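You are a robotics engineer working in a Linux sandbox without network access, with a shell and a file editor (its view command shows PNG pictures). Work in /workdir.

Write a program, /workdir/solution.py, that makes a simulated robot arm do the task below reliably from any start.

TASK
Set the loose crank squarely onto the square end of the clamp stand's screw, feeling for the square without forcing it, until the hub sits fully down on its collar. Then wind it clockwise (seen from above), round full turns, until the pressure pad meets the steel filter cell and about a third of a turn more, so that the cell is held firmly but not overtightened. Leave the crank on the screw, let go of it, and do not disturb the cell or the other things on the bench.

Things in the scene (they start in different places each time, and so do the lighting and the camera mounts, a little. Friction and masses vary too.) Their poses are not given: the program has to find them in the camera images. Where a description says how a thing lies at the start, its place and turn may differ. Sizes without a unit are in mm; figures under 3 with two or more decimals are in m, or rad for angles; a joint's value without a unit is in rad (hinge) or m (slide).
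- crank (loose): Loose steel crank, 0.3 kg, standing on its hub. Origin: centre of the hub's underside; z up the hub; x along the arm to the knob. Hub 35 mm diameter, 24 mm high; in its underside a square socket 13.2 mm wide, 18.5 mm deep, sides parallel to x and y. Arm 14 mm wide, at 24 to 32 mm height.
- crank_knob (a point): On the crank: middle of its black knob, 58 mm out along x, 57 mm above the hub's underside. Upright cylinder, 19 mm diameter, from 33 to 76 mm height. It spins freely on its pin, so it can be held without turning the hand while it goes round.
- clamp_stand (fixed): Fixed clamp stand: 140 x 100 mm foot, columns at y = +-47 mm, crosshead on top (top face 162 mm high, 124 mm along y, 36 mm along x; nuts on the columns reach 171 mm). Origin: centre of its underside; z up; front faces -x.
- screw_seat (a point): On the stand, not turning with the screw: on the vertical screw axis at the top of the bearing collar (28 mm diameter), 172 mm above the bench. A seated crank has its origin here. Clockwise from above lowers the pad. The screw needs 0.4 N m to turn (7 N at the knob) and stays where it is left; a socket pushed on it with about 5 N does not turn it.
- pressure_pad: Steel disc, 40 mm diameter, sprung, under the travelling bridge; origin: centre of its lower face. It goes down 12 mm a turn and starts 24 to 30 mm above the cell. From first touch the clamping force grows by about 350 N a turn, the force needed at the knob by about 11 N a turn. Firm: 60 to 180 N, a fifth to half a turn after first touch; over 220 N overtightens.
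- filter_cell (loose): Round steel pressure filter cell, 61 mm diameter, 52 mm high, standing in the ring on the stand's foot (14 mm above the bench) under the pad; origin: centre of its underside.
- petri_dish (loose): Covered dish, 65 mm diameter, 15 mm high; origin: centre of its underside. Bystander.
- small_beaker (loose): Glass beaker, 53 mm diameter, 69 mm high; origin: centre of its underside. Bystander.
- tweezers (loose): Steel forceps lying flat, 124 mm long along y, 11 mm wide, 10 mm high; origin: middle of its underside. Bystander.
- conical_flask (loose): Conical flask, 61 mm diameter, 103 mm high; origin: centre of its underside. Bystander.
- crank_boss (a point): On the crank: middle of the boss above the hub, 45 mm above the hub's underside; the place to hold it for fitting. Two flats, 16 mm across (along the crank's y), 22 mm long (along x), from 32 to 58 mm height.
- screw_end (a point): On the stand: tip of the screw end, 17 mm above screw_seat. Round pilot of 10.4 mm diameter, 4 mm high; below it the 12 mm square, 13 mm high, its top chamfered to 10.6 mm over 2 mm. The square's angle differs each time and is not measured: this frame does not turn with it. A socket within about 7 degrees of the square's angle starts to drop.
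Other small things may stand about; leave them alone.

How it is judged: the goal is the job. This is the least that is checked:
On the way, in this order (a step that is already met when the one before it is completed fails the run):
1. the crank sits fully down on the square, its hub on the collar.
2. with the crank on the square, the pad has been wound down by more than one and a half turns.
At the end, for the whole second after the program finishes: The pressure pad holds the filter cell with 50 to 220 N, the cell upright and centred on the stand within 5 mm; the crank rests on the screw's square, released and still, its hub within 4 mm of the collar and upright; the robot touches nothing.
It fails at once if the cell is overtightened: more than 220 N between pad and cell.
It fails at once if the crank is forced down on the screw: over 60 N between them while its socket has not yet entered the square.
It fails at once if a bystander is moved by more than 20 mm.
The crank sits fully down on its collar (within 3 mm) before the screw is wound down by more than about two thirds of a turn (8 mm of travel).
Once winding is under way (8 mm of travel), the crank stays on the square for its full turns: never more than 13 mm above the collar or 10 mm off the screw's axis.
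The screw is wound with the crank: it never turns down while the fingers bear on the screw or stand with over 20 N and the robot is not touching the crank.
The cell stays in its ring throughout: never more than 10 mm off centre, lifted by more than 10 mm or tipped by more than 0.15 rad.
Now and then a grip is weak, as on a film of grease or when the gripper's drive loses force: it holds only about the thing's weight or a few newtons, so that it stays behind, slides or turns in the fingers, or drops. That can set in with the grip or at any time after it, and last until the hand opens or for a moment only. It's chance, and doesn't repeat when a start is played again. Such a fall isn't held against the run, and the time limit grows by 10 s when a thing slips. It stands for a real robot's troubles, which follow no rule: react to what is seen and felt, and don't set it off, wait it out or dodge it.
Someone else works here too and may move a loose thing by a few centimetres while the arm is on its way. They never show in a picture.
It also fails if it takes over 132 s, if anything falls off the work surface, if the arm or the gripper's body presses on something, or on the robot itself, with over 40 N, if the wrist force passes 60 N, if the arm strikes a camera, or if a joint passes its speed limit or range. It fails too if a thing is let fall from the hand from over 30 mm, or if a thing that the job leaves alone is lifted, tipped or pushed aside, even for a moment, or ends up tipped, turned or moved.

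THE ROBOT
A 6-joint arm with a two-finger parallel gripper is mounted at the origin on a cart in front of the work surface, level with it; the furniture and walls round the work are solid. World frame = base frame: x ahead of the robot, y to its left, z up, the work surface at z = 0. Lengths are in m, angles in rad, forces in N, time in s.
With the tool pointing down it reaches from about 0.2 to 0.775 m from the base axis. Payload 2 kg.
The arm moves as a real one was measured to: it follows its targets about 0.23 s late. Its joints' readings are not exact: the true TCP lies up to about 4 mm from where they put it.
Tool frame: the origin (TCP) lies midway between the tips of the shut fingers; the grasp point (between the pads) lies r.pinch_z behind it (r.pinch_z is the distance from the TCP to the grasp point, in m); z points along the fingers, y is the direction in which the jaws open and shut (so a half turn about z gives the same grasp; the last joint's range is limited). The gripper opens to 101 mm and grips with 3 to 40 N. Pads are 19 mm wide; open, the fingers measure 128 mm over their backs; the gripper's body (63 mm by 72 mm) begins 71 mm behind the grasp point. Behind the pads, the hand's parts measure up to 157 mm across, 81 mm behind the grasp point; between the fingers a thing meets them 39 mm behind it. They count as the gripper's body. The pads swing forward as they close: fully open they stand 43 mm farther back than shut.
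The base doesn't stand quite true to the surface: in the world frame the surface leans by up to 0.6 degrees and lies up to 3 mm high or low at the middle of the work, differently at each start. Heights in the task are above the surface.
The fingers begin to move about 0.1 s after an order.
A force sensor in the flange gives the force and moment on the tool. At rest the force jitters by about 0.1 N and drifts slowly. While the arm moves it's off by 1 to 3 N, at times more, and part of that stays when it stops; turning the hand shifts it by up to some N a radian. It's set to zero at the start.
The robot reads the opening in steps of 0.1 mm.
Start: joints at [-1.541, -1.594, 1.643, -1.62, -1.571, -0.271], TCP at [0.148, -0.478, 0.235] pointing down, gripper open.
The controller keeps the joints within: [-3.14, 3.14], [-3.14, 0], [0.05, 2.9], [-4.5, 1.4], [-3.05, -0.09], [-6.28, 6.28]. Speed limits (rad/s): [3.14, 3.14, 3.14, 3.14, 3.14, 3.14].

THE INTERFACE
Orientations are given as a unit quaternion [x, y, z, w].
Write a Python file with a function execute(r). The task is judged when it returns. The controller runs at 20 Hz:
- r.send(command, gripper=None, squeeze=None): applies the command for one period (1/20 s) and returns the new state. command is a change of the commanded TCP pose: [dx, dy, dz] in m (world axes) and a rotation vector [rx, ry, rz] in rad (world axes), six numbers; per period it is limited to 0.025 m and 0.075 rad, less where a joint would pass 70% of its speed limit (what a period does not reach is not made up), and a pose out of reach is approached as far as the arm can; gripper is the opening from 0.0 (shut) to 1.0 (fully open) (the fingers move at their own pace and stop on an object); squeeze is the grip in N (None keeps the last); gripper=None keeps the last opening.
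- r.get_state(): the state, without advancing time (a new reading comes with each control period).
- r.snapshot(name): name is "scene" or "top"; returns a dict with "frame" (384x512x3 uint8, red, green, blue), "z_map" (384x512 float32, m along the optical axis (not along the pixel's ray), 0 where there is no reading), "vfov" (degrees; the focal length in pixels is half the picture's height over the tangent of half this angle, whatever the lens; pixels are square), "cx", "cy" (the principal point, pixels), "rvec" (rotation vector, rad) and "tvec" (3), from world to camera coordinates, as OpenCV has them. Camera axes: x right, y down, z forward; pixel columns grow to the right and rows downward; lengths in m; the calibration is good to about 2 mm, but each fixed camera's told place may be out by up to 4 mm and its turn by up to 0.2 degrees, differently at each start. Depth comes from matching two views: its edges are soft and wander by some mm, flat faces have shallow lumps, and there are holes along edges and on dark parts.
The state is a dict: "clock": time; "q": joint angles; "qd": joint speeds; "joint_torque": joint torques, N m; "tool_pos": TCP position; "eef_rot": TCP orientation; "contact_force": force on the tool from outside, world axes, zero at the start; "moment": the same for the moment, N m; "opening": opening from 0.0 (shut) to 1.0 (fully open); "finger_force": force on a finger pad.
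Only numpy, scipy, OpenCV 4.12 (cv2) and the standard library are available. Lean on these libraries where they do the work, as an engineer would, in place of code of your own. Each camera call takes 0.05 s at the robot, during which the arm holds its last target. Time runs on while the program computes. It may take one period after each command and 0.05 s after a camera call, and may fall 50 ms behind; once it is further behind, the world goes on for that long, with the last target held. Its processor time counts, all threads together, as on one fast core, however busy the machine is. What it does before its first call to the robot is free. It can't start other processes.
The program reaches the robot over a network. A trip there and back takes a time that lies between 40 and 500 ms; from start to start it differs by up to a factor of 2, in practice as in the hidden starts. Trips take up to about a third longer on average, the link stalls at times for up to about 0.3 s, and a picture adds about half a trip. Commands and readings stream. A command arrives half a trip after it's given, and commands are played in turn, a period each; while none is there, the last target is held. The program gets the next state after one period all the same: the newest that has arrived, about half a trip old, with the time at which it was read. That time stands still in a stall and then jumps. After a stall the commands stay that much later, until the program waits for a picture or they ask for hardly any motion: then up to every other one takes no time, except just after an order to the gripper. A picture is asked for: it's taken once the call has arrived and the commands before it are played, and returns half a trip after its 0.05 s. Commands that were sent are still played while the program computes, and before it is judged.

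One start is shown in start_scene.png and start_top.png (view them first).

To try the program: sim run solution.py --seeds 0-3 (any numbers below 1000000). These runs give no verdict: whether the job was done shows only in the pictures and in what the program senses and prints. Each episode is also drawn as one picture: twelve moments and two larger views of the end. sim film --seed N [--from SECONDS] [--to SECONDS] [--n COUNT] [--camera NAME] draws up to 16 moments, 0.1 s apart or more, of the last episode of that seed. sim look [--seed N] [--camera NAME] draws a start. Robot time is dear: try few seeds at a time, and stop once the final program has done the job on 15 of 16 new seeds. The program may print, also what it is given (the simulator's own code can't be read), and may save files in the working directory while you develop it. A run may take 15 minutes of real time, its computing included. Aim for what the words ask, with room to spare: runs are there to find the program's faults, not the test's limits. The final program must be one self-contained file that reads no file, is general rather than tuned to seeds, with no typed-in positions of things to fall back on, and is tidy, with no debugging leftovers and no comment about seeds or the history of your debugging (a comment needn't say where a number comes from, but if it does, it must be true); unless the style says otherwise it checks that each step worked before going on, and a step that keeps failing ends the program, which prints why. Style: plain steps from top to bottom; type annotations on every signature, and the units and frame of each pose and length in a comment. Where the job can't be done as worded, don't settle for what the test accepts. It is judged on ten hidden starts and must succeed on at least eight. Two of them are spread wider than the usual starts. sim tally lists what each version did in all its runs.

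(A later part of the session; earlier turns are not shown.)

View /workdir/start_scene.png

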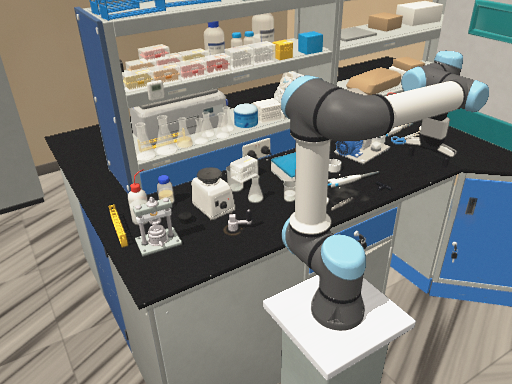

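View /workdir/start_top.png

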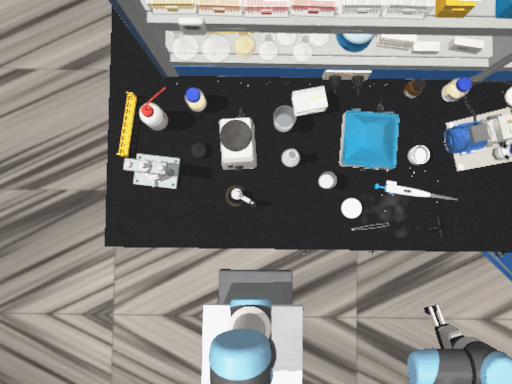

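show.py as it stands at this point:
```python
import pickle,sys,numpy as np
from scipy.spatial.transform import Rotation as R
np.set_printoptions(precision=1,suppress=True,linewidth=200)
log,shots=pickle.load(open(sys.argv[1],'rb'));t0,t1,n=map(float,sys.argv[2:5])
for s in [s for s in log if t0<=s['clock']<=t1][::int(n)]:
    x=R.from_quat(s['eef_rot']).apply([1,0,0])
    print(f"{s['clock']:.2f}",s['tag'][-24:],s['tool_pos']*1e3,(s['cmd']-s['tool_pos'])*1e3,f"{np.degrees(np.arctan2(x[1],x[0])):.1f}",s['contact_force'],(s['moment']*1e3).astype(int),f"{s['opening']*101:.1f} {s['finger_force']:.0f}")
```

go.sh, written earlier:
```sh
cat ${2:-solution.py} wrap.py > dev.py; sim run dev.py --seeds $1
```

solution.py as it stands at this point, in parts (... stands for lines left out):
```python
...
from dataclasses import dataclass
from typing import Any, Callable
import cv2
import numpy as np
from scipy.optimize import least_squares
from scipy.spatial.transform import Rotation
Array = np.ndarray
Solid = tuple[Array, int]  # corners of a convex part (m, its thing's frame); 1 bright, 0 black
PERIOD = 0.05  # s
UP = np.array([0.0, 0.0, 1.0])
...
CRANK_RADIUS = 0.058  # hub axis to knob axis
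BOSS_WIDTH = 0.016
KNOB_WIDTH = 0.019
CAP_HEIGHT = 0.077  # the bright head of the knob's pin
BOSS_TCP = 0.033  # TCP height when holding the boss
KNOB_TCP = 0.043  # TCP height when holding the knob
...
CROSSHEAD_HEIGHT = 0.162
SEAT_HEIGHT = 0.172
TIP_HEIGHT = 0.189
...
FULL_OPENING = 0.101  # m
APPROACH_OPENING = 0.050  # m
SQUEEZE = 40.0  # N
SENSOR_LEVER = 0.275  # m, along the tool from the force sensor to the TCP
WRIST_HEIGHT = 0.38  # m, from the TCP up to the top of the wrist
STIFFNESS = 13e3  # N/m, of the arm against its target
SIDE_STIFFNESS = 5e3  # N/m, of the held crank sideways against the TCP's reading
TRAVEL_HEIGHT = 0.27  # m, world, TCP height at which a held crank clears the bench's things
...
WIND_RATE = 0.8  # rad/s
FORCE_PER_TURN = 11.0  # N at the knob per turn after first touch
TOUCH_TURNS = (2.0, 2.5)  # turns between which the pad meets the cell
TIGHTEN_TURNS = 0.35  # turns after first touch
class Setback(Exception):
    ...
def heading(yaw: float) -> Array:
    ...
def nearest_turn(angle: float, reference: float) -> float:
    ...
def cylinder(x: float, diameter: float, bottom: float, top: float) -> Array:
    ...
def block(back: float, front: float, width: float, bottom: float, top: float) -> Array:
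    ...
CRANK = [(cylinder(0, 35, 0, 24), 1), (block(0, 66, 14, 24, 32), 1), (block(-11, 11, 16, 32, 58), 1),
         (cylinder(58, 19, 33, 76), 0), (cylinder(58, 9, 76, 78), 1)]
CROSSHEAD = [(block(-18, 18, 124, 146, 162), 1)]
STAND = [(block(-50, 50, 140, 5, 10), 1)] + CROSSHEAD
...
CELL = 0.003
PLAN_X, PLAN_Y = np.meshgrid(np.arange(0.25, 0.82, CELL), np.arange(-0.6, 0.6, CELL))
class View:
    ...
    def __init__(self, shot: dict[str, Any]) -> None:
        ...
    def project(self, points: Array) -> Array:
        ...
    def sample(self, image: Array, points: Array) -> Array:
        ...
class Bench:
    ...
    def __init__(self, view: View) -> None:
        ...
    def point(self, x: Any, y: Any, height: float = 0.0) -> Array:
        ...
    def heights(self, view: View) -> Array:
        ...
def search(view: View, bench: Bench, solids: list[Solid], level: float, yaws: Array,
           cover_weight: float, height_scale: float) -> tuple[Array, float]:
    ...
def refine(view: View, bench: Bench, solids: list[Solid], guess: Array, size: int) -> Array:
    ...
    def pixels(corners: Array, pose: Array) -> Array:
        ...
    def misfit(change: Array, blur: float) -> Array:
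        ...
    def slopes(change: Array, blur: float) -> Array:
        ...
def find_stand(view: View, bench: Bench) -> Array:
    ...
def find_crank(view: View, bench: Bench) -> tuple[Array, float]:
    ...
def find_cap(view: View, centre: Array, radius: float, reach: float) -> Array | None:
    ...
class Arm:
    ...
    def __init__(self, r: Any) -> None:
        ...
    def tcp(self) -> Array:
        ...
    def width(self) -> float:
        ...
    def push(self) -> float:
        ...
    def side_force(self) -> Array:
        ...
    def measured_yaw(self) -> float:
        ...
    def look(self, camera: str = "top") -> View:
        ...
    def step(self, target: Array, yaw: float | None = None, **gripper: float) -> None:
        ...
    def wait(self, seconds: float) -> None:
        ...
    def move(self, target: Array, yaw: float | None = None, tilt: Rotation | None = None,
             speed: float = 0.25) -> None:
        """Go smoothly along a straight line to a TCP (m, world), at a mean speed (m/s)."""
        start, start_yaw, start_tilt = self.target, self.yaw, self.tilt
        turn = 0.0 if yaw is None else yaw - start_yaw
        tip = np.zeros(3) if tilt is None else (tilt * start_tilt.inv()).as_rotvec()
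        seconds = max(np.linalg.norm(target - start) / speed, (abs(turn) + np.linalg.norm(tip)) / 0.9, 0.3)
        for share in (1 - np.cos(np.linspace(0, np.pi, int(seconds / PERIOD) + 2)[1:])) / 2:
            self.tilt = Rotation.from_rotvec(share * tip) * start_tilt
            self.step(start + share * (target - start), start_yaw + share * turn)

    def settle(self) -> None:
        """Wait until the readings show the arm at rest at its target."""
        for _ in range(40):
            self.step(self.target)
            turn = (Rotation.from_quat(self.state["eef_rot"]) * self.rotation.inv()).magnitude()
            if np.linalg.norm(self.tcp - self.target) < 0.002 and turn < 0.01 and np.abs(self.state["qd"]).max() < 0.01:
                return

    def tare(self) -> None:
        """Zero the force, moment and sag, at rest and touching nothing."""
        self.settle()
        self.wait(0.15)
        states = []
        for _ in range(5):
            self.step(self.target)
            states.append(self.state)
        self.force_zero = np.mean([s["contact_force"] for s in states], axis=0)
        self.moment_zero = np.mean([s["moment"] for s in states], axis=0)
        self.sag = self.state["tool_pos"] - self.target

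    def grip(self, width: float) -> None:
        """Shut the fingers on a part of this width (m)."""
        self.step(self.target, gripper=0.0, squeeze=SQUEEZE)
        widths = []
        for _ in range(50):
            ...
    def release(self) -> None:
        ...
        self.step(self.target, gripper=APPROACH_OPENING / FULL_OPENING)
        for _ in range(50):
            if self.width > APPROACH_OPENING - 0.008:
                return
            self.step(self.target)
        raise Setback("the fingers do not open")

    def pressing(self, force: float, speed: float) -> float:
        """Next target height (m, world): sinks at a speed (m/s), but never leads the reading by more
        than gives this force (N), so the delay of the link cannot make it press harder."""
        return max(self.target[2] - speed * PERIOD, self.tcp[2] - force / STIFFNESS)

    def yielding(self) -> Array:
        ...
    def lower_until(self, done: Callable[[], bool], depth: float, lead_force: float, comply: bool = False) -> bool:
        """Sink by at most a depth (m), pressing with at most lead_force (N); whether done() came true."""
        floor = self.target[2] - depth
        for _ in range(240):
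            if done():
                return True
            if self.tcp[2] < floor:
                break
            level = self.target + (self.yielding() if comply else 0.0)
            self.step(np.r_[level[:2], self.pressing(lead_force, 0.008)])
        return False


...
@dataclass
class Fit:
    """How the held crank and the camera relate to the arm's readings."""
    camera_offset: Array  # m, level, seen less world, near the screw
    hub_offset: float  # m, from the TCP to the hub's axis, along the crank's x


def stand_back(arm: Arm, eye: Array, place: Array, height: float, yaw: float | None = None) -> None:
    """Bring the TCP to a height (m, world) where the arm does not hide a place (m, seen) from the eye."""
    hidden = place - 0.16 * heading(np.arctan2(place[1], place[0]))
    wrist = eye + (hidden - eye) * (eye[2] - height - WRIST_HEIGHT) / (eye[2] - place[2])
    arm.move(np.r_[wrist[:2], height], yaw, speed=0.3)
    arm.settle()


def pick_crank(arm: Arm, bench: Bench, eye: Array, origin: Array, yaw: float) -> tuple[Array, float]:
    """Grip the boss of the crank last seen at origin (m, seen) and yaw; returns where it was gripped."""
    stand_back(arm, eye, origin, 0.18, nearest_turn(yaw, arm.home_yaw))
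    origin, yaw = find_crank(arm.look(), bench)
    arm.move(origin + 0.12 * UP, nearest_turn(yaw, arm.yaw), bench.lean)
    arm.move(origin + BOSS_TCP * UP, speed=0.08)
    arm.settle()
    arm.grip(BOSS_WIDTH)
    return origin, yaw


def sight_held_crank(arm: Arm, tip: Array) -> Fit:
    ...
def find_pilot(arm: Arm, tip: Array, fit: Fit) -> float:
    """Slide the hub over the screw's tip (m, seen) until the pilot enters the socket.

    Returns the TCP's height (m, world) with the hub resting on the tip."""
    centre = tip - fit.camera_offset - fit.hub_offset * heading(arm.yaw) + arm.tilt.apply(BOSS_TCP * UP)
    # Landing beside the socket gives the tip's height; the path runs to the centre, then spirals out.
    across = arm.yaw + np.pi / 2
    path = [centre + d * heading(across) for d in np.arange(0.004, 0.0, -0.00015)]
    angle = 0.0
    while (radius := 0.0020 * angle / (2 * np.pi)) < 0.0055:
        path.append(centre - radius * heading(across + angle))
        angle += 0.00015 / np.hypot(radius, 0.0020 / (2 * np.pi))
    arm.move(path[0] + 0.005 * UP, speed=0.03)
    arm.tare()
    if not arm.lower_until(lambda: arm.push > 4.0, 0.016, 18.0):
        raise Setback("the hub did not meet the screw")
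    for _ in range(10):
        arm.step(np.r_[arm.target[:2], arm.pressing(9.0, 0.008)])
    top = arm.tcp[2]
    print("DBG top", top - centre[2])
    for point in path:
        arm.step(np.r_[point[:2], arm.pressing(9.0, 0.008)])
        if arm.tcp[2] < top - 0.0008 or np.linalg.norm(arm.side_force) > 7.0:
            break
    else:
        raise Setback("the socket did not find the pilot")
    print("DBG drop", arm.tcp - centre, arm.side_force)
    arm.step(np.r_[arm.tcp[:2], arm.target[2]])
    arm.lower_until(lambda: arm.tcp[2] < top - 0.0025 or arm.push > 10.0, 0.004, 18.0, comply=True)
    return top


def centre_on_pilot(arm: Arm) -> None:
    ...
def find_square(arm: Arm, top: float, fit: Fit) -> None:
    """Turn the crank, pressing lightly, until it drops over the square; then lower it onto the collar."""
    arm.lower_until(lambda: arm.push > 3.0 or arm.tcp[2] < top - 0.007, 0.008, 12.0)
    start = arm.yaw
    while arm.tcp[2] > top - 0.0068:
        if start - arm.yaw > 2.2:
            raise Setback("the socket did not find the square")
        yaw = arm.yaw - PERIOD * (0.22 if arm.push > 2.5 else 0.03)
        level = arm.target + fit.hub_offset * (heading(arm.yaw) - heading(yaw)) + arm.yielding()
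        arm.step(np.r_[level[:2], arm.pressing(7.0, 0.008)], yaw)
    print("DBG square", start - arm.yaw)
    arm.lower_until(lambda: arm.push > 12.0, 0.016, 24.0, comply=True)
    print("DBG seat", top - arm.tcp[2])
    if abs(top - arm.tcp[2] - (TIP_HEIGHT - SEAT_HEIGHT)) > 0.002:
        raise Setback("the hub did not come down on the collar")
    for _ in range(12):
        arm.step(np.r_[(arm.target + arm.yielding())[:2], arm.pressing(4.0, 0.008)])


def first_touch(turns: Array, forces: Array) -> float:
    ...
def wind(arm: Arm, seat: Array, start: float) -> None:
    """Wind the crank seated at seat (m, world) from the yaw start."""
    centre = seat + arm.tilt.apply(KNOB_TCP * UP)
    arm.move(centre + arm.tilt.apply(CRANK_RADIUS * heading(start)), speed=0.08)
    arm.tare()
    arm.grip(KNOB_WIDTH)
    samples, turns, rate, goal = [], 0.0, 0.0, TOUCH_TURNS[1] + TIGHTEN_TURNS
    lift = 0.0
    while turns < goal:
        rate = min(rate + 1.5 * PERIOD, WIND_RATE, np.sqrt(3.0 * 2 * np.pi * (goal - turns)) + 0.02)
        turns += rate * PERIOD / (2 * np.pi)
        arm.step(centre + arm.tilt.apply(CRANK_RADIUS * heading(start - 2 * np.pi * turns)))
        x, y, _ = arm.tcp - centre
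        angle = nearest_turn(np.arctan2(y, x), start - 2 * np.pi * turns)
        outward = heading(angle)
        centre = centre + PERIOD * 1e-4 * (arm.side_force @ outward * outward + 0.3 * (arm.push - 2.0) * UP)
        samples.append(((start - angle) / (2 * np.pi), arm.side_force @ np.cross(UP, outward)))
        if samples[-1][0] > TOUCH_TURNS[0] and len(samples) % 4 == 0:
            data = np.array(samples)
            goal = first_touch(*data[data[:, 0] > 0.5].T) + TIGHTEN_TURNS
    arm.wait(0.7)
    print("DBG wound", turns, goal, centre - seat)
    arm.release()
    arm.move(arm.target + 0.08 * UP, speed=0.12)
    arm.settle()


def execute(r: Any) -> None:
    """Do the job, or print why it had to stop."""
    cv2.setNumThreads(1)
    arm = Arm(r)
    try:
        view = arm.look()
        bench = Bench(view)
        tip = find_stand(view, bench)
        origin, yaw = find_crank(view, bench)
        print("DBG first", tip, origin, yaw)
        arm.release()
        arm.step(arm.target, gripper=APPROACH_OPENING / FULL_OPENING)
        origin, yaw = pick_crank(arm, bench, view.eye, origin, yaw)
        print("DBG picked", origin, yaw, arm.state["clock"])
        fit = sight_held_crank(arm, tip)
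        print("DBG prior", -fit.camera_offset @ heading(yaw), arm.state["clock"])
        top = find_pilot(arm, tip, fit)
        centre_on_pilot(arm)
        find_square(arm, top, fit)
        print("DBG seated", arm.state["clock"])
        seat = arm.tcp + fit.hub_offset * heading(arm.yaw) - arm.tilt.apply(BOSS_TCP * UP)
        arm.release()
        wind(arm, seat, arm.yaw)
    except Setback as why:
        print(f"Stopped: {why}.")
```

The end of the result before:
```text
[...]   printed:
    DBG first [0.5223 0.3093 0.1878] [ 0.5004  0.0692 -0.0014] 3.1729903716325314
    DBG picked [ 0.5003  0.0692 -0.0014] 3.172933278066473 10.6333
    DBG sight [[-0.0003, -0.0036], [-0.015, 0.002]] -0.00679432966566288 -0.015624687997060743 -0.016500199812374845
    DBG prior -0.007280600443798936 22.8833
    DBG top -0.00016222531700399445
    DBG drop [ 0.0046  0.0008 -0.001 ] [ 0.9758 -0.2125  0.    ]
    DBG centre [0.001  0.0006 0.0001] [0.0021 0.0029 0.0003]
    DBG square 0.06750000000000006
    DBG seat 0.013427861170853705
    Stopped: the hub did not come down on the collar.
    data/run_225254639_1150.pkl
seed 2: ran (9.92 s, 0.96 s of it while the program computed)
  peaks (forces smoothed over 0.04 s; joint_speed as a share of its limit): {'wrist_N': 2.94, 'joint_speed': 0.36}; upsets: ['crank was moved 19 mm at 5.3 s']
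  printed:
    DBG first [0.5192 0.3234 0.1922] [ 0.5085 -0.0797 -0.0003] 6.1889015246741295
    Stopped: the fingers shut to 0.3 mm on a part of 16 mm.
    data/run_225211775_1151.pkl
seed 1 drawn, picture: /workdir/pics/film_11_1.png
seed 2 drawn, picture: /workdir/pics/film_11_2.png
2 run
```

```bash
cd /workdir; python3 show.py data/run_225211775_1151.pkl 0 10 5; python3 show.py data/run_225254639_1150.pkl 8 56 6
cat > shots.py <<'E'
import pickle,sys,cv2,numpy as np
from solution import View
log,shots=pickle.load(open(sys.argv[1],'rb'));T=[]
for n,tag,st,sh in shots[1:17]:
    c=np.int32(View(sh).project(st['tool_pos']));h=45 if 'sight' in tag else 90
    im=cv2.resize(cv2.getRectSubPix(sh['frame'][...,::-1].copy(),(2*h,2*h),(float(c[0]),float(c[1]))),(360,360),interpolation=cv2.INTER_NEAREST)
    cv2.putText(im,f"{st['clock']:.1f} {tag}",(3,14),0,.45,(0,255,255));T.append(im)
while len(T)%4:T.append(T[0]*0)
cv2.imwrite('o.png',np.vstack([np.hstack(T[i:i+4]) for i in range(0,len(T),4)]))
E
python3 shots.py data/run_225254639_1150.pkl
```

View /workdir/o.png

```text
1.04 release [ 148.1 -477.5  235. ] [0. 0. 0.] -72.8 [-0.1  0.   0.1] [7 0 4] 101.0 0
1.27 ck_crank/stand_back/move [ 148.1 -477.5  235. ] [ 8.4 15.5 -2. ] -72.8 [-0.  -0.   0.4] [ 0 -6  1] 101.0 0
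1.53 ck_crank/stand_back/move [ 148.2 -477.5  235. ] [40.3 74.6 -9.5] -72.8 [ 0.  -0.2 -0.4] [-6  1  0] 94.7 0
1.79 ck_crank/stand_back/move [ 154.  -466.9  233.6] [ 83.6 154.6 -19.6] -71.1 [-0.8 -1.1 -0.6] [-106   66   16] 63.0 0
2.04 ck_crank/stand_back/move [ 179.9 -420.9  228.2] [112.8 210.6 -27.2] -63.9 [-0.4 -1.3  0.6] [-87  51   1] 50.0 0
2.29 ck_crank/stand_back/move [ 225.3 -340.9  218.4] [116.4 221.3 -28.9] -51.4 [ 1.8  0.2 -1.5] [-47  32  -1] 50.0 0
2.53 ck_crank/stand_back/move [ 277.8 -247.1  206.1] [ 95.8 186.6 -24.2] -36.7 [-0.1  0.2  1.1] [21 -9  1] 50.0 0
2.78 _crank/stand_back/settle [ 328.1 -153.6  193.7] [ 53.9 108.6 -13.7] -22.1 [-0.1  2.5 -3.1] [ 73 -45 -11] 50.0 0
3.03 _crank/stand_back/settle [363.5 -84.  184.9] [18.5 39.  -4.9] -11.3 [0.8 1.2 1. ] [ 97 -55  -9] 50.0 0
3.29 _crank/stand_back/settle [379.1 -51.4 180.8] [ 2.9  6.4 -0.8] -6.3 [ 0.4  0.8 -0.5] [ 56 -30 -18] 50.0 0
3.54 _crank/stand_back/settle [381.7 -45.8 180.1] [ 0.4  0.8 -0.1] -5.5 [0.3 0.8 0.2] [ 4 -3  0] 50.0 0
4.76 pick_crank/move [382. -45. 180.] [18.5 -5.1 -8.8] -5.4 [-0.1  0.6  0.3] [-8 -3  0] 50.0 0
4.99 pick_crank/move [382. -45. 180.] [ 94.8 -26.  -45.3] -5.4 [-0.3  0.9  0.4] [-10  -1  -5] 50.0 0
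5.26 pick_crank/move [397.2 -49.3 173.4] [111.3 -30.4 -54.2] -5.4 [-0.6  2.   1.3] [ 48 156 -10] 50.0 0
5.51 pick_crank/move [456.3 -65.9 146.6] [ 52.2 -13.8 -42. ] -5.4 [-2.9  1.2 -0.1] [-38 -68 -15] 50.0 0
5.75 pick_crank/move [498.6 -77.3 124.4] [  9.9  -2.5 -48.2] -5.4 [ 0.8  0.5 -0. ] [ -60 -111  -20] 50.0 0
6.01 pick_crank/move [507.5 -79.5 109. ] [  1.   -0.2 -61.3] -5.4 [-0.4  1.   0.3] [-28 -16 -15] 50.0 0
6.25 pick_crank/move [508.6 -79.8  85.2] [ -0.1   0.1 -52.1] -5.4 [-0.3  0.1  0.6] [-31   0  -9] 50.0 0
6.48 pick_crank/settle [508.7 -79.8  59.2] [ -0.2   0.1 -26.5] -5.4 [0.2 2.  0.8] [-35  -2   0] 50.0 0
6.73 pick_crank/settle [508.5 -79.7  39.2] [-0.   0.  -6.6] -5.4 [ 0.9  1.4 -0.5] [-29   0  -9] 50.0 0
6.99 pick_crank/settle [508.4 -79.7  33.4] [ 0.  -0.  -0.8] -5.4 [-0.2  1.   0.6] [-25  16  -6] 50.0 0
7.26 pick_crank/grip [508.5 -79.7  32.7] [ 0.  -0.  -0.1] -5.4 [-0.3  1.1  0.4] [-25   5 -13] 50.0 0
7.51 pick_crank/grip [508.5 -79.7  32.7] [ 0. -0. -0.] -5.4 [-0.3  1.3  0.3] [-39   5 -10] 50.0 0
7.76 pick_crank/grip [508.5 -79.8  32.7] [-0.   0.1 -0. ] -5.4 [-0.6  0.8  0.5] [-124   34   -4] 28.0 0
8.00 pick_crank/grip [508.4 -79.7  32.7] [ 0. -0.  0.] -5.4 [-0.2  1.2  0.7] [42 97  2] 0.4 3
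8.25 pick_crank/grip [508.4 -79.7  32.7] [ 0. -0.  0.] -5.4 [-0.7  1.5  0.8] [ 41 116 -10] 0.3 3
8.02 pick_crank/settle [492.   50.5  40.5] [ 8.3 18.7 -9. ] -174.3 [-5.3  2.   0.9] [  8   0 -17] 50.0 0
8.32 pick_crank/settle [492.   50.5  34.2] [ 8.4 18.7 -2.6] -174.3 [-5.2  1.6  0.5] [ 18  16 -12] 50.0 0
8.63 pick_crank/settle [492.   50.5  33.6] [ 8.4 18.7 -2.1] -174.3 [-5.3  1.5  0.6] [ 0 15 -6] 50.0 0
8.93 pick_crank/settle [492.   50.5  33.6] [ 8.4 18.7 -2.1] -174.3 [-5.3  1.3  0.4] [  3   6 -12] 50.0 0
9.23 pick_crank/settle [492.   50.5  33.6] [ 8.4 18.7 -2.1] -174.3 [-5.2  1.6  0.6] [ 8 28  2] 50.0 0
9.52 pick_crank/settle [492.   50.5  33.6] [ 8.4 18.7 -2.1] -174.3 [-5.2  1.5  0.6] [  4  12 -12] 50.0 0
9.83 pick_crank/grip [492.   50.5  33.6] [ 8.4 18.7 -2. ] -174.3 [-5.1  1.5  0.5] [ 0 20 -2] 50.0 0
10.14 pick_crank/grip [492.   50.5  33.6] [ 8.4 18.7 -2. ] -174.3 [-5.2  1.2  0.5] [21 16  0] 40.8 0
10.43 pick_crank/grip [492.3  50.5  34. ] [ 8.1 18.7 -2.4] -174.3 [-5.7  1.7  6.1] [ 97 270  -1] 14.4 34
10.73 sight_held_crank/move [492.3  50.5  34. ] [ 8.1 18.7  0.8] -174.3 [-5.7  1.7  5.8] [115 258  12] 14.4 34
11.03 sight_held_crank/move [492.3  50.5  34. ] [ 8.1 18.7 45.6] -174.3 [-5.4  1.8  5.6] [108 230  -3] 14.4 34
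11.33 sight_held_crank/move [491.6  50.5  45. ] [  8.7  18.7 112.7] -174.3 [-5.3  2.8 -4.4] [-3 45 -7] 14.3 35
11.63 sight_held_crank/move [492.5  50.4  96.6] [  7.8  18.8 136. ] -174.3 [-6.5  0.9 -4.2] [ 0 29 -8] 14.3 35
11.93 sight_held_crank/move [493.4  50.2 173.6] [ 7.  19.  95.6] -174.3 [-4.1  0.8 -2.2] [ -5  32 -18] 14.3 35
12.23 sight_held_crank/move [492.9  50.3 240.8] [ 9.4 40.1 29.2] -174.3 [-5.5  2.7 -2.6] [ 4 30  1] 14.3 35
12.53 sight_held_crank/move [492.3  52.5 268.2] [ 16.4 108.    1.8] -173.7 [-5.4  0.4 -2.9] [-130   72  -11] 14.3 35
12.82 sight_held_crank/move [495.3  84.2 271.5] [ 21.1 160.8  -1.5] -165.0 [-5.1 -0.2 -2.7] [-156   55    0] 14.3 35
13.13 sight_held_crank/move [502.9 157.9 271.9] [ 18.7 143.6  -1.9] -144.8 [-3.1  2.1 -1.4] [-45  31 -17] 14.3 35
13.42 sight_held_crank/move [509.7 232.4 272. ] [12.6 76.9 -9.7] -124.5 [-3.4 -1.4 -4.6] [ 76  12 -11] 14.3 35
13.73 sight_held_crank/move [513.3 281.8 271.6] [  9.   27.5 -37.8] -111.1 [-1.9  0.  -3.4] [132 -11 -26] 14.3 35
14.03 sight_held_crank/settle [513.9 289.8 256.1] [  8.4  19.4 -23.3] -108.9 [-1.8 -0.8 -3.2] [-22   9  -8] 14.3 35
14.33 sight_held_crank/settle [513.7 290.4 237.3] [ 8.5 18.8 -4.5] -108.7 [-2.2 -0.9 -3.3] [-36   7 -17] 14.3 35
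14.63 sight_held_crank/settle [513.7 290.5 234.7] [ 8.5 18.8 -1.9] -108.7 [-1.7 -0.8 -3.6] [-34   1 -29] 14.3 35
14.94 sight_held_crank/settle [513.7 290.5 234.5] [ 8.5 18.8 -1.7] -108.7 [-2.1 -0.3 -3.4] [-31   1 -23] 14.3 35
15.23 sight_held_crank/settle [513.7 290.5 234.5] [ 8.5 18.8 -1.7] -108.7 [-2.1 -0.3 -3. ] [-43  12 -25] 14.3 35
15.54 sight_held_crank/settle [513.7 290.5 234.5] [ 8.5 18.8 -1.7] -108.7 [-1.9 -0.5 -3.4] [-36  -9 -24] 14.3 35
16.34 sight_held_crank/move [513.7 290.5 234.5] [ 8.5 18.8 -1.7] -108.7 [-1.9 -0.6 -3.5] [-39   6 -28] 14.3 35
16.66 sight_held_crank/move [513.7 290.5 234.5] [ 8.5 18.8 -1.7] -108.7 [-1.9 -0.2 -3.5] [-42   7 -14] 14.3 35
16.96 sight_held_crank/move [513.7 290.5 234.5] [ 8.5 18.8 -1.7] -105.3 [-1.3 -0.8 -2.3] [-46   0 -22] 14.3 35
17.25 sight_held_crank/move [513.7 290.5 234.5] [ 8.5 18.8 -1.7] -89.4 [-1.  -0.4 -4.1] [-33 -14  -5] 14.3 35
17.57 sight_held_crank/settle [513.8 290.5 234.5] [ 8.5 18.8 -1.7] -68.0 [-0.1  0.7 -3.5] [-40 -39  16] 14.3 35
17.86 sight_held_crank/settle [513.8 290.5 234.5] [ 8.5 18.8 -1.7] -58.5 [ 1.6  1.1 -2.8] [-34 -47  13] 14.3 35
18.16 sight_held_crank/settle [513.8 290.5 234.5] [ 8.5 18.8 -1.7] -57.3 [ 0.7  0.5 -3.3] [-29 -39  11] 14.3 35
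18.47 sight_held_crank/settle [513.8 290.5 234.5] [ 8.5 18.8 -1.7] -57.2 [ 0.7  0.5 -2.8] [-24 -49  16] 14.3 35
18.76 sight_held_crank/settle [513.8 290.5 234.5] [ 8.5 18.8 -1.7] -57.2 [ 0.7  0.3 -3.2] [-25 -40   9] 14.3 35
19.06 sight_held_crank/settle [513.8 290.5 234.5] [ 8.5 18.8 -1.7] -57.2 [ 0.7  0.8 -3.2] [-23 -39   8] 14.3 35
19.88 sight_held_crank/move [513.8 290.5 234.5] [ 8.5 18.8 -1.7] -57.2 [ 0.9  0.8 -3.1] [-40 -52  11] 14.3 35
20.18 sight_held_crank/move [513.8 290.5 234.5] [ 8.5 18.8 -1.7] -57.2 [ 0.4  0.8 -3. ] [-33 -61  16] 14.3 35
20.47 sight_held_crank/move [513.8 290.5 234.5] [ 8.5 18.8 -1.7] -54.4 [ 1.3  0.6 -4. ] [-12 -44  15] 14.3 35
20.77 sight_held_crank/move [513.8 290.5 234.5] [ 8.5 18.8 -1.7] -39.0 [ 1.3  2.  -3.3] [ -9 -62  41] 14.3 35
21.07 sight_held_crank/settle [513.8 290.5 234.5] [ 8.5 18.8 -1.7] -18.5 [ 0.6  2.2 -2.8] [ -2 -60  53] 14.3 35
21.36 sight_held_crank/settle [513.8 290.5 234.5] [ 8.5 18.8 -1.7] -7.6 [ 1.3  3.5 -3.6] [ 20 -75  56] 14.3 35
21.68 sight_held_crank/settle [513.8 290.5 234.5] [ 8.5 18.8 -1.7] -5.7 [ 1.4  3.8 -3.2] [ 12 -61  66] 14.3 35
21.98 sight_held_crank/settle [513.8 290.5 234.5] [ 8.5 18.8 -1.7] -5.6 [ 1.3  3.8 -3.2] [ 17 -74  61] 14.3 35
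22.28 sight_held_crank/settle [513.8 290.5 234.5] [ 8.5 18.8 -1.7] -5.6 [ 1.4  3.8 -3.2] [ 19 -65  57] 14.3 35
22.57 sight_held_crank/settle [513.8 290.5 234.5] [ 8.5 18.8 -1.7] -5.6 [ 1.2  4.1 -3.1] [ 18 -66  69] 14.3 35
22.88 sight_held_crank/settle [513.8 290.5 234.5] [ 8.5 18.8 -1.7] -5.6 [ 1.3  3.9 -3.1] [ 27 -73  68] 14.3 35
23.68 find_pilot/move [513.8 290.5 234.5] [13.  21.9 -3. ] -5.6 [ 1.2  4.  -3.2] [ 11 -66  69] 14.3 35
23.99 find_pilot/move [514.5 291.  234.3] [22.4 28.5 -5.8] -5.6 [ 1.5  4.4 -3.3] [  2 -54  63] 14.3 35
24.30 find_pilot/move [520.9 295.5 232.5] [24.1 29.7 -6.3] -5.6 [ 1.7  3.1 -3. ] [ 15 -58  70] 14.3 35
24.60 find_pilot/tare/settle [530.5 302.2 229.6] [15.7 23.8 -3.8] -5.6 [ 0.8  3.6 -3.8] [ 39 -75  59] 14.3 35
24.89 find_pilot/tare/settle [536.5 306.4 227.8] [ 9.7 19.6 -2. ] -5.6 [ 1.2  3.4 -3.6] [ 31 -99  49] 14.3 35
25.19 find_pilot/tare/settle [537.6 307.2 227.5] [ 8.6 18.8 -1.7] -5.6 [ 1.7  3.3 -3.5] [ 25 -74  62] 14.3 35
25.49 find_pilot/tare/settle [537.7 307.3 227.5] [ 8.5 18.8 -1.7] -5.6 [ 1.3  3.6 -3.6] [ 21 -71  72] 14.3 35
25.78 find_pilot/tare/settle [537.7 307.3 227.5] [ 8.5 18.8 -1.7] -5.6 [ 1.3  3.7 -3.2] [  9 -73  66] 14.3 35
26.07 find_pilot/tare/settle [537.7 307.3 227.5] [ 8.5 18.8 -1.7] -5.6 [ 1.5  3.6 -3.3] [ 29 -65  56] 14.3 35
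26.39 find_pilot/tare/settle [537.7 307.3 227.5] [ 8.5 18.8 -1.7] -5.6 [ 1.3  3.6 -3.4] [ 17 -81  62] 14.3 35
26.68 find_pilot/tare [537.7 307.3 227.5] [ 8.5 18.8 -1.7] -5.6 [ 1.4  3.8 -3.1] [ 31 -74  60] 14.3 35
27.00 find_pilot/lower_until [537.7 307.3 227.5] [ 8.5 18.8 -2.9] -5.6 [ 1.7  3.4 -3.3] [ 17 -69  60] 14.3 35
27.29 find_pilot/lower_until [537.7 307.3 227.4] [ 8.5 18.8 -3. ] -5.6 [ 1.5  3.8 -3.5] [ 18 -71  71] 14.3 35
27.60 find_pilot/lower_until [537.7 307.3 226.3] [ 8.5 18.8 -2.9] -5.6 [ 1.4  3.6 -3.5] [ 22 -57  55] 14.3 35
27.89 find_pilot/lower_until [537.7 307.3 225.9] [ 8.5 18.8 -2.9] -5.6 [ 1.3  3.8 -3.3] [ 18 -67  60] 14.3 35
28.19 find_pilot/lower_until [537.7 307.3 225. ] [ 8.5 18.8 -2.9] -5.6 [ 1.5  3.9 -3.4] [ 14 -77  63] 14.3 35
28.49 find_pilot/lower_until [537.7 307.3 224.4] [ 8.5 18.8 -2.9] -5.6 [ 1.7  3.4 -3.1] [  9 -90  76] 14.3 35
28.79 find_pilot/lower_until [537.7 307.3 223.7] [ 8.5 18.8 -3. ] -5.6 [ 1.6  3.6 -3.3] [  9 -69  58] 14.3 35
29.09 find_pilot/lower_until [537.7 307.3 223. ] [ 8.5 18.8 -2.9] -5.6 [ 1.7  3.7 -3.5] [ 28 -61  81] 14.3 35
29.40 find_pilot/lower_until [537.8 307.3 222.5] [ 8.4 18.8 -3. ] -5.6 [ 1.   3.7 -0.2] [-96 124  62] 14.3 35
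29.68 find_pilot [537.9 307.3 222.3] [ 8.3 18.7 -2.3] -5.6 [0.6 3.2 4.9] [-229  449   78] 14.3 36
29.99 find_pilot [537.9 307.3 222.3] [ 8.3 18.7 -2.4] -5.6 [0.1 3.2 5.4] [-246  521   85] 14.3 36
30.29 find_pilot [537.9 307.3 222.3] [ 8.2 18.  -2.4] -5.6 [0.4 2.8 4.7] [-192  408   62] 14.3 36
30.58 find_pilot [537.9 307.2 222.4] [ 8.1 17.2 -2.4] -5.6 [0.7 3.8 4.4] [ -2 332  70] 14.3 36
30.89 find_pilot [537.8 306.7 222.4] [ 8.  16.9 -2.4] -5.6 [1.3 5.2 3.7] [463  31  56] 14.3 36
31.19 find_pilot [537.7 305.8 222.4] [ 8.  16.9 -2.4] -5.6 [1.8 5.  2.7] [448 -74  62] 14.3 36
31.48 find_pilot [537.6 304.9 222.4] [ 8.2 17.  -2.4] -5.6 [1.8 5.  3. ] [436 -88  54] 14.3 36
31.79 find_pilot [537.4 304.  222.4] [ 8.8 18.6 -2.4] -5.6 [1.4 4.9 3.1] [448 -91  58] 14.3 36
32.10 find_pilot [537.6 303.6 222.4] [ 7.9 19.6 -2.4] -5.6 [0.3 4.7 2.9] [321 266  64] 14.3 36
32.38 find_pilot [537.7 304.  222.4] [ 7.  19.1 -2.4] -5.6 [0.3 3.  3.5] [-305  331   84] 14.3 36
32.68 find_pilot [537.2 304.3 222.4] [ 6.9 18.  -2.4] -5.6 [1.9 2.9 2.9] [-304 -317   75] 14.3 36
32.99 find_pilot [536.5 304.2 222.4] [ 7.6 17.3 -2.4] -5.6 [2.1 4.4 3.1] [ 119 -437   48] 14.3 36
33.28 find_pilot [535.9 303.6 222.4] [ 8.5 17.  -2.4] -5.6 [2.3 4.6 2.8] [ 355 -285   54] 14.3 36
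33.59 find_pilot [535.9 302.8 222.4] [ 9.3 17.4 -2.4] -5.6 [1.  5.2 3. ] [455 -31  50] 14.3 36
33.88 find_pilot [536.3 302.1 222.4] [ 9.9 18.  -2.4] -5.6 [0.1 4.6 2.9] [414 218  64] 14.3 36
34.19 find_pilot [537.  301.6 222.4] [10.  18.8 -2.3] -5.6 [0.2 4.3 3.1] [225 403  62] 14.3 36
34.49 find_pilot [537.9 301.5 222.4] [ 9.8 19.5 -2.4] -5.6 [-0.3  3.6  3.4] [ 17 432  76] 14.3 36
34.79 find_pilot [538.7 301.8 222.4] [ 9.4 20.  -2.4] -5.6 [-0.   3.1  3.4] [-95 422  61] 14.3 36
35.09 find_pilot [539.4 302.3 222.3] [ 8.8 20.3 -2.4] -5.6 [0.3 2.7 3.3] [-257  323   78] 14.3 36
35.40 find_pilot [539.8 303.1 222.3] [ 8.2 20.4 -2.4] -5.6 [0.6 2.7 3. ] [-355  188   72] 14.3 36
35.70 find_pilot [539.8 303.9 222.3] [ 7.6 20.3 -2.4] -5.6 [1.1 2.2 3.1] [-403   10   70] 14.3 36
35.98 find_pilot [539.7 304.7 222.3] [ 7.1 20.1 -2.4] -5.6 [1.  2.6 3.4] [-389 -129   64] 14.3 36
36.29 find_pilot [539.2 305.5 222.3] [ 6.7 19.6 -2.4] -5.6 [2.  2.9 3.5] [-339 -295   87] 14.3 36
36.59 find_pilot [538.5 306.1 222.3] [ 6.5 19.1 -2.4] -5.6 [2.2 2.6 2.8] [-224 -415   78] 14.3 36
36.89 find_pilot [537.7 306.4 222.4] [ 6.4 18.6 -2.4] -5.6 [2.4 3.  3.2] [ -91 -474   69] 14.3 36
37.19 find_pilot [536.8 306.4 222.4] [ 6.6 18.1 -2.4] -5.6 [2.8 3.6 3.1] [  31 -473   78] 14.3 36
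37.49 find_pilot [535.9 306.2 222.4] [ 6.8 17.7 -2.4] -5.6 [3.  3.9 2.8] [ 137 -433   49] 14.3 36
37.80 find_pilot [535.1 305.8 222.4] [ 7.2 17.3 -2.4] -5.6 [2.9 4.5 2.9] [ 221 -379   65] 14.3 36
38.08 find_pilot [534.5 305.2 222.4] [ 7.5 17.  -2.4] -5.6 [2.4 4.7 2.8] [ 324 -343   67] 14.3 36
38.39 find_pilot [534.  304.4 222.5] [ 8.  16.9 -2.4] -5.6 [2.5 4.6 3. ] [ 402 -230   49] 14.3 36
38.67 find_pilot [533.8 303.6 222.5] [ 8.4 16.9 -2.4] -5.6 [2.2 5.1 2.7] [ 447 -136   49] 14.3 36
38.99 find_pilot [533.8 302.7 222.5] [ 8.9 17.  -2.4] -5.6 [1.8 4.9 3.2] [468 -14  52] 14.3 36
39.29 find_pilot [534.  301.8 222.4] [ 9.3 17.2 -2.4] -5.6 [1.1 5.2 3. ] [473  98  68] 14.3 36
39.59 find_pilot [534.5 301.1 222.4] [ 9.6 17.4 -2.4] -5.6 [1.  5.4 3.3] [424 213  65] 14.3 36
39.85 find_pilot [535.  300.5 222.4] [ 9.9 17.7 -2.4] -5.6 [0.4 5.  3.1] [365 303  65] 14.3 36
40.19 find_pilot [535.8 299.9 222.4] [10.  18.1 -2.4] -5.6 [0.3 4.4 3.4] [275 382  68] 14.3 36
40.49 find_pilot [536.5 299.6 222.4] [10.1 18.5 -2.4] -5.6 [-0.   4.4  3.3] [185 413  63] 14.3 36
40.79 find_pilot [537.4 299.5 222.4] [10.1 18.9 -2.4] -5.6 [0.2 4.2 3.3] [ 96 433  72] 14.3 36
41.09 find_pilot [538.3 299.5 222.4] [10.  19.3 -2.4] -5.6 [0.5 4.1 3.3] [ -6 423  80] 14.3 36
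41.39 find_pilot [539.1 299.7 222.3] [ 9.8 19.7 -2.4] -5.6 [-0.1  3.5  3.5] [-88 406  74] 14.3 36
41.69 find_pilot [539.9 300.1 222.3] [ 9.6 20.  -2.4] -5.6 [-0.4  3.3  3.6] [-161  395   79] 14.3 36
41.99 find_pilot [540.6 300.7 222.3] [ 9.3 20.3 -2.4] -5.6 [0.2 3.1 3.5] [-247  328   86] 14.3 36
42.29 find_pilot [541.2 301.4 222.2] [ 8.9 20.5 -2.4] -5.6 [0.4 2.3 3.5] [-307  256   98] 14.3 36
42.59 find_pilot [541.6 302.2 222.2] [ 8.6 20.6 -2.3] -5.6 [0.6 2.9 2.6] [-308  156   85] 14.3 36
42.89 find_pilot [541.7 303.2 221.9] [ 8.2 20.5 -2.3] -5.6 [ 0.8  4.1 -3.4] [ 175 -149   57] 14.3 35
43.19 find_pilot [541.7 304.1 221.5] [ 8.  20.4 -2.3] -5.6 [ 1.7  3.5 -3.5] [ -36 -334   67] 14.3 35
43.49 find_pilot/lower_until [541.5 305.  221.2] [ 8.7 18.  -3. ] -5.6 [ 2.3  3.4 -3.1] [ -53 -480   49] 14.3 35
43.80 find_pilot/lower_until [541.7 304.5 220.6] [ 8.6 18.7 -2.9] -5.6 [ 2.2  3.3 -3.4] [  39 -392   62] 14.3 35
44.10 find_pilot/lower_until [541.8 304.3 219.9] [ 8.6 18.9 -3. ] -5.6 [ 1.8  3.2 -3. ] [  -2 -300   49] 14.3 35
44.38 centre_on_pilot [541.8 304.4 219.2] [ 9.7 19.6 -2.4] -5.6 [ 1.8  3.6 -3.2] [  19 -225   56] 14.3 35
44.67 centre_on_pilot [542.  304.4 218.6] [ 8.4 20.9 -1.8] -5.6 [ 1.6  3.4 -3.7] [ 11 -86  70] 14.3 35
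44.98 centre_on_pilot [542.8 305.7 218.5] [ 5.8 18.8 -1.7] -5.6 [ 1.4  3.  -3.6] [ 17 -87  63] 14.3 35
45.27 centre_on_pilot [541.6 306.4 218.5] [ 6.6 16.1 -1.7] -5.6 [ 2.3  3.6 -3. ] [  47 -454   64] 14.3 35
45.59 centre_on_pilot [540.6 305.3 218.7] [ 9.1 15.8 -1.9] -5.6 [ 6.4  4.4 -3.4] [  334 -1787    50] 14.3 35
45.89 centre_on_pilot [540.6 303.5 218.8] [11.  17.9 -2. ] -5.6 [ 5.3  4.2 -3.5] [  328 -1641    41] 14.3 35
46.19 centre_on_pilot [541.7 302.9 218.6] [10.9 20.3 -1.8] -5.6 [ 1.6  7.1 -3.4] [1288 -378   10] 14.3 35
46.49 centre_on_pilot [543.2 303.3 218.5] [ 8.5 21.7 -1.7] -5.6 [ 0.4  5.1 -2.7] [486  19  39] 14.3 35
46.80 centre_on_pilot [543.8 304.8 218.5] [ 5.9 20.4 -1.7] -5.6 [ 1.6  3.2 -3.3] [ 10 -87  59] 14.3 35
47.08 centre_on_pilot [542.7 306.2 218.5] [ 5.5 17.6 -1.7] -5.6 [ 1.5  3.8 -2.9] [ 25 -89  69] 14.3 35
47.39 centre_on_pilot/move [541.2 306.2 218.6] [ 8.6 17.1 -1.8] -5.6 [ 4.   3.7 -3.6] [  197 -1015    49] 14.3 35
47.67 find_square/lower_until [540.5 304.9 218.8] [10.9 18.9 -2.6] -5.6 [ 6.4  4.3 -3.4] [  363 -1875    43] 14.3 35
47.98 find_square/lower_until [541.9 304.7 218.5] [ 9.4 19.  -2.5] -5.6 [ 1.7  3.5 -2.4] [-29 -88  76] 14.3 35
48.29 find_square/lower_until [542.7 305.  217.9] [ 8.6 18.8 -2.5] -5.6 [ 1.7  3.8 -2.8] [   3 -146   76] 14.3 35
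48.59 find_square/lower_until [542.8 305.  217.5] [ 8.5 18.8 -2.5] -5.6 [ 2.   3.7 -2.5] [  18 -178   69] 14.3 35
48.89 find_square/lower_until [542.9 305.  217.1] [ 8.5 18.8 -2.5] -5.6 [ 1.8  3.6 -2.7] [   8 -253   64] 14.3 35
49.19 find_square/lower_until [542.9 305.  216.7] [ 8.4 18.8 -2.5] -5.6 [ 2.4  3.3 -2.3] [ -19 -320   78] 14.3 35
49.49 find_square/lower_until [542.9 305.  216.3] [ 8.5 18.8 -2.6] -5.6 [ 1.7  3.5 -1.5] [-15 -62  69] 14.3 35
49.80 find_square/lower_until [542.9 305.  216. ] [ 8.4 18.8 -2.5] -5.6 [ 1.5  3.2 -0.3] [-93  -7  79] 14.3 35
50.09 find_square [542.9 305.  215.6] [ 8.2 17.8 -2. ] -5.6 [ 2.9  3.3 -2.3] [ -33 -449   68] 14.3 35
50.40 find_square/lower_until [542.9 304.7 215.4] [ 8.4 18.4 -3.5] -6.8 [ 2.5  3.3 -1.9] [   8 -509  102] 14.3 35
50.69 find_square/lower_until [542.9 304.1 214.9] [ 8.5 18.9 -3.3] -9.0 [ 2.6  2.7 -0.6] [-246 -395  127] 14.3 35
50.97 find_square/lower_until [543.1 304.2 214.1] [ 8.5 18.8 -3.5] -9.4 [2.2 2.1 1.3] [-472 -233  161] 14.3 36
51.29 find_square/lower_until [543.2 304.1 213.5] [ 8.4 18.7 -3.4] -9.5 [1.9 2.5 1.4] [-466  -96  173] 14.3 36
51.59 find_square/lower_until [543.3 304.1 212.9] [ 8.4 18.7 -3.4] -9.5 [1.5 2.4 2.7] [-364  -16  197] 14.3 36
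51.88 find_square/lower_until [543.4 304.  212.3] [ 8.3 18.7 -3.4] -9.4 [1.4 2.9 4.1] [-272   62  207] 14.3 36
52.19 find_square/lower_until [543.4 304.  211.8] [ 8.3 18.7 -3.4] -9.4 [1.2 2.8 4.7] [-200  144  226] 14.3 36
52.49 find_square/lower_until [543.5 304.  211.3] [ 8.3 18.7 -3.4] -9.4 [1.  2.8 5.3] [-173  203  230] 14.3 37
52.79 find_square/lower_until [543.5 303.9 210.8] [ 8.2 18.7 -3.4] -9.4 [0.8 2.8 5.6] [-181  241  255] 14.3 37
53.09 find_square/lower_until [543.6 303.9 210.4] [ 8.2 18.7 -3.4] -9.4 [0.7 3.3 6.6] [-156  311  263] 14.3 37
53.38 find_square/lower_until [543.6 303.9 210. ] [ 8.2 18.7 -3.5] -9.4 [0.7 3.  7. ] [-156  337  265] 14.3 37
53.68 find_square/lower_until [543.6 303.9 209.6] [ 8.2 18.7 -3.5] -9.4 [0.5 2.9 7.6] [-148  383  277] 14.3 37
53.99 find_square/lower_until [543.6 303.9 209.2] [ 8.2 18.7 -3.4] -9.4 [0.6 3.2 8.1] [-159  405  289] 14.3 37
```

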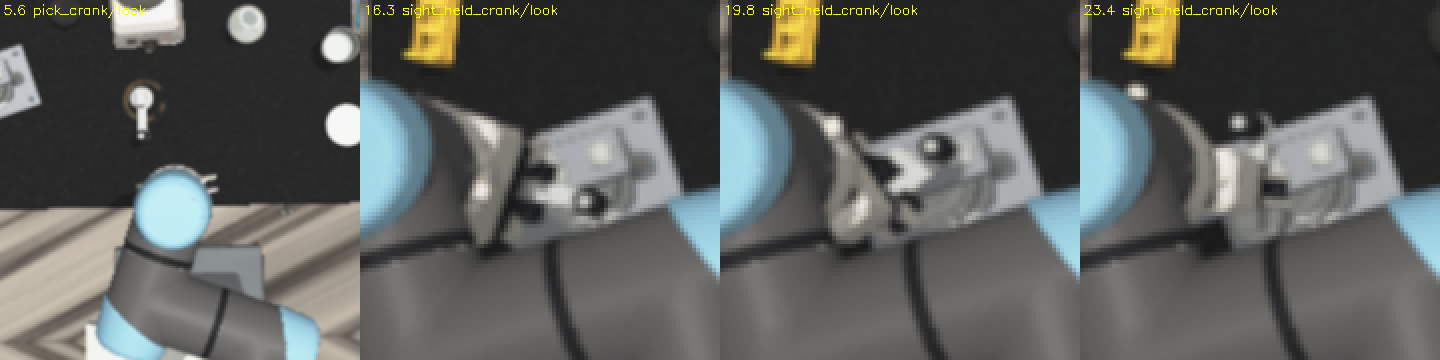

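```bash
cd /workdir; cat > ed.py <<'E'
def sub(a,b,f='solution.py'):
    s=open(f).read(); assert s.count(a)==1,(s.count(a),a); open(f,'w').write(s.replace(a,b))
def fn(name,new,f='solution.py'):
    import re
    s=open(f).read()
    m=re.search(r'^( *)def '+name+r'\(.*?(?=^\1(def |class |@|# ---)|^(def |class |@|# ---)|\Z)',s,re.S|re.M); assert m,name
    old=m.group(0); tail=old[len(old.rstrip('\n')):]
    open(f,'w').write(s[:m.start()]+(new.strip('\n')+tail if new else '')+s[m.end():])
E
python3 - <<'E'
from ed import *
sub('''        seconds = max(np.linalg.norm(target - start) / speed, (abs(turn) + np.linalg.norm(tip)) / 0.9, 0.3)
''','''        way = np.linalg.norm(target - start)
        swing = way / np.linalg.norm((start + target)[:2] / 2)  # rad, at most, of the base joint
        turning = abs(turn) + np.linalg.norm(tip)
        seconds = max(way / speed, turning / 0.9, (turning + swing) / 1.25, 0.3)
''')
fn('settle','''
    def settle(self) -> None:
        """Wait in free space for the arm to stop, and make up any motion that the controller cut off."""
        for _ in range(3):
            sent = self.state["clock"]
            for _ in range(50):
                self.step(self.target)
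                rotation = Rotation.from_quat(self.state["eef_rot"])
                there = (np.linalg.norm(self.tcp - self.target) < 0.0015
                         and (rotation * self.rotation.inv()).magnitude() < 0.01)
                if np.abs(self.state["qd"]).max() < 0.01 and (there or self.state["clock"] > sent + 1.5):
                    break
            if there:
                return
            goal, self.target = self.target, self.tcp
            yaw, self.yaw = self.yaw, nearest_turn(self.measured_yaw(), self.yaw)
            self.rotation = rotation
            self.move(goal, yaw, speed=0.1)
        raise Setback("the arm does not reach its target")
''')
fn('yielding','''
    def give_way(self, force: float, turn: float = 0.0, pivot: float = 0.0) -> None:
        """Press down with a force (N) for one period while easing the side force and twist on the crank.

        It also turns by turn (rad) about an axis that lies pivot (m) from the TCP along the crank's x."""
        twist = self.state["moment"][2] - self.moment_zero[2]  # N m
        yaw = self.yaw + turn + 0.2 * PERIOD * (twist - np.clip(twist, -0.05, 0.05))
        level = self.target + 0.06 * (self.tcp + self.side_force / SIDE_STIFFNESS - self.target)
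        level += pivot * (heading(self.yaw) - heading(yaw))
        self.step(np.r_[level[:2], self.pressing(force)], yaw)
''')
sub('def pressing(self, force: float, speed: float)','def pressing(self, force: float)')
sub('sinks at a speed (m/s), but never','sinks slowly and never')
sub('speed * PERIOD, self.tcp','0.008 * PERIOD, self.tcp')
sub('''            level = self.target + (self.yielding() if comply else 0.0)
            self.step(np.r_[level[:2], self.pressing(lead_force, 0.008)])
''','''            if comply:
                self.give_way(lead_force)
            else:
                self.step(np.r_[self.target[:2], self.pressing(lead_force)])
''')
fn('stand_back','''
def stand_back(arm: Arm, eye: Array, place: Array, height: float, yaw: float | None = None) -> None:
    """Bring the TCP to a height (m, world) just short of a place (m, seen), leaning the wrist away
    so that the camera at eye (m, seen) has a free view of that place."""
    def hiding(distance: float, z: float) -> Array:
        hidden = place - distance * heading(np.arctan2(place[1], place[0]))
        return eye + (hidden - eye) * (eye[2] - z) / (eye[2] - place[2])

    tcp, wrist = hiding(0.095, height), hiding(0.17, height + WRIST_HEIGHT)
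    tilt = Rotation.align_vectors(wrist - tcp, UP)[0]
    if np.linalg.norm((tcp - arm.target)[:2]) > 0.2:
        arm.move(np.r_[tcp[:2], max(height, 0.2)], yaw, tilt, speed=0.35)
    arm.move(tcp, yaw, tilt)
    arm.settle()
''')
sub('stand_back(arm, eye, origin, 0.18,','stand_back(arm, eye, origin, 0.11,')
sub('arm.move(origin + 0.12 * UP,','arm.move(origin + 0.11 * UP,')
s=open('solution.py').read().replace('(9.0, 0.008)','(9.0)');open('solution.py','w').write(s)
sub('if arm.tcp[2] < top - 0.0008 or','if arm.push < 1.5 or arm.tcp[2] < top - 0.0008 or')
sub('''        yaw = arm.yaw - PERIOD * (0.22 if arm.push > 2.5 else 0.03)
        level = arm.target + fit.hub_offset * (heading(arm.yaw) - heading(yaw)) + arm.yielding()
        arm.step(np.r_[level[:2], arm.pressing(7.0, 0.008)], yaw)
''','''        arm.give_way(8.0, -PERIOD * (0.22 if arm.push > 2.5 else 0.03), fit.hub_offset)
''')
sub('arm.push > 12.0, 0.016, 24.0','arm.push > 14.0, 0.016, 28.0')
sub('arm.step(np.r_[(arm.target + arm.yielding())[:2], arm.pressing(4.0, 0.008)])','arm.give_way(4.0)')
sub('''        arm.release()
        arm.step(arm.target, gripper=APPROACH_OPENING / FULL_OPENING)
''','''        arm.release()
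''')
E
sh go.sh 1-2
```

```text
seed 1: ran (42.57 s, 0.91 s of it while the program computed)
  peaks (forces smoothed over 0.04 s; joint_speed as a share of its limit): {'wrist_N': 10.59, 'joint_speed': 0.55}
  printed:
    DBG first [0.5223 0.3093 0.1878] [ 0.5004  0.0692 -0.0014] 3.1729903716325314
    DBG picked [ 0.5003  0.0692 -0.0014] 3.173102665172925 9.2917
    DBG sight [[-0.0076, 0.0072], [-0.0102, 0.0037]] -0.005126368336444963 0.0027940067033061884 -0.005084230968924381
    DBG prior -0.00503579899501042 18.25
    DBG top -8.278228728106352e-05
    DBG drop [ 0.0002  0.001  -0.0005] [-0.1155 -0.5319  0.    ]
    DBG centre [ 0.0003 -0.0008  0.0001] [0.0031 0.0023 0.0002]
    Stopped: the socket did not find the square.
    data/run_225363843_1248.pkl
seed 2: ran (69.93 s, 0.9 s of it while the program computed)
  peaks (forces smoothed over 0.04 s; joint_speed as a share of its limit): {'wrist_N': 19.96, 'joint_speed': 0.39}; upsets: ['crank was moved 19 mm at 3.8 s']
  printed:
    DBG first [0.5192 0.3234 0.1922] [ 0.5085 -0.0797 -0.0003] 6.1889015246741295
    DBG picked [ 0.5252 -0.0889 -0.0003] 6.186836647749397 8.7833
    DBG sight [[-0.0002, -0.0003], [0.0005, 0.0007]] 0.0012208029211716342 -0.00046416983935541303 -0.0013895669881151622
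    DBG prior -0.0012597938881382718 18.3167
    DBG top -0.00037912405812726147
    DBG drop [ 0.0026 -0.0009 -0.0006] [-0.2967 -0.1028  0.    ]
    DBG centre [-0.0007 -0.0001  0.0002] [0.0025 0.0032 0.0002]
    DBG square 0.8260000000000098
    DBG seat 0.01668505804444309
    DBG seated 40.25
    DBG wound 2.670392942423699 2.6700000000000004 [-0.0006  0.0004  0.0429]
    data/run_225390019_1249.pkl
seed 1 drawn, picture: /workdir/pics/film_13_1.png
seed 2 drawn, picture: /workdir/pics/film_13_2.png
2 run
```

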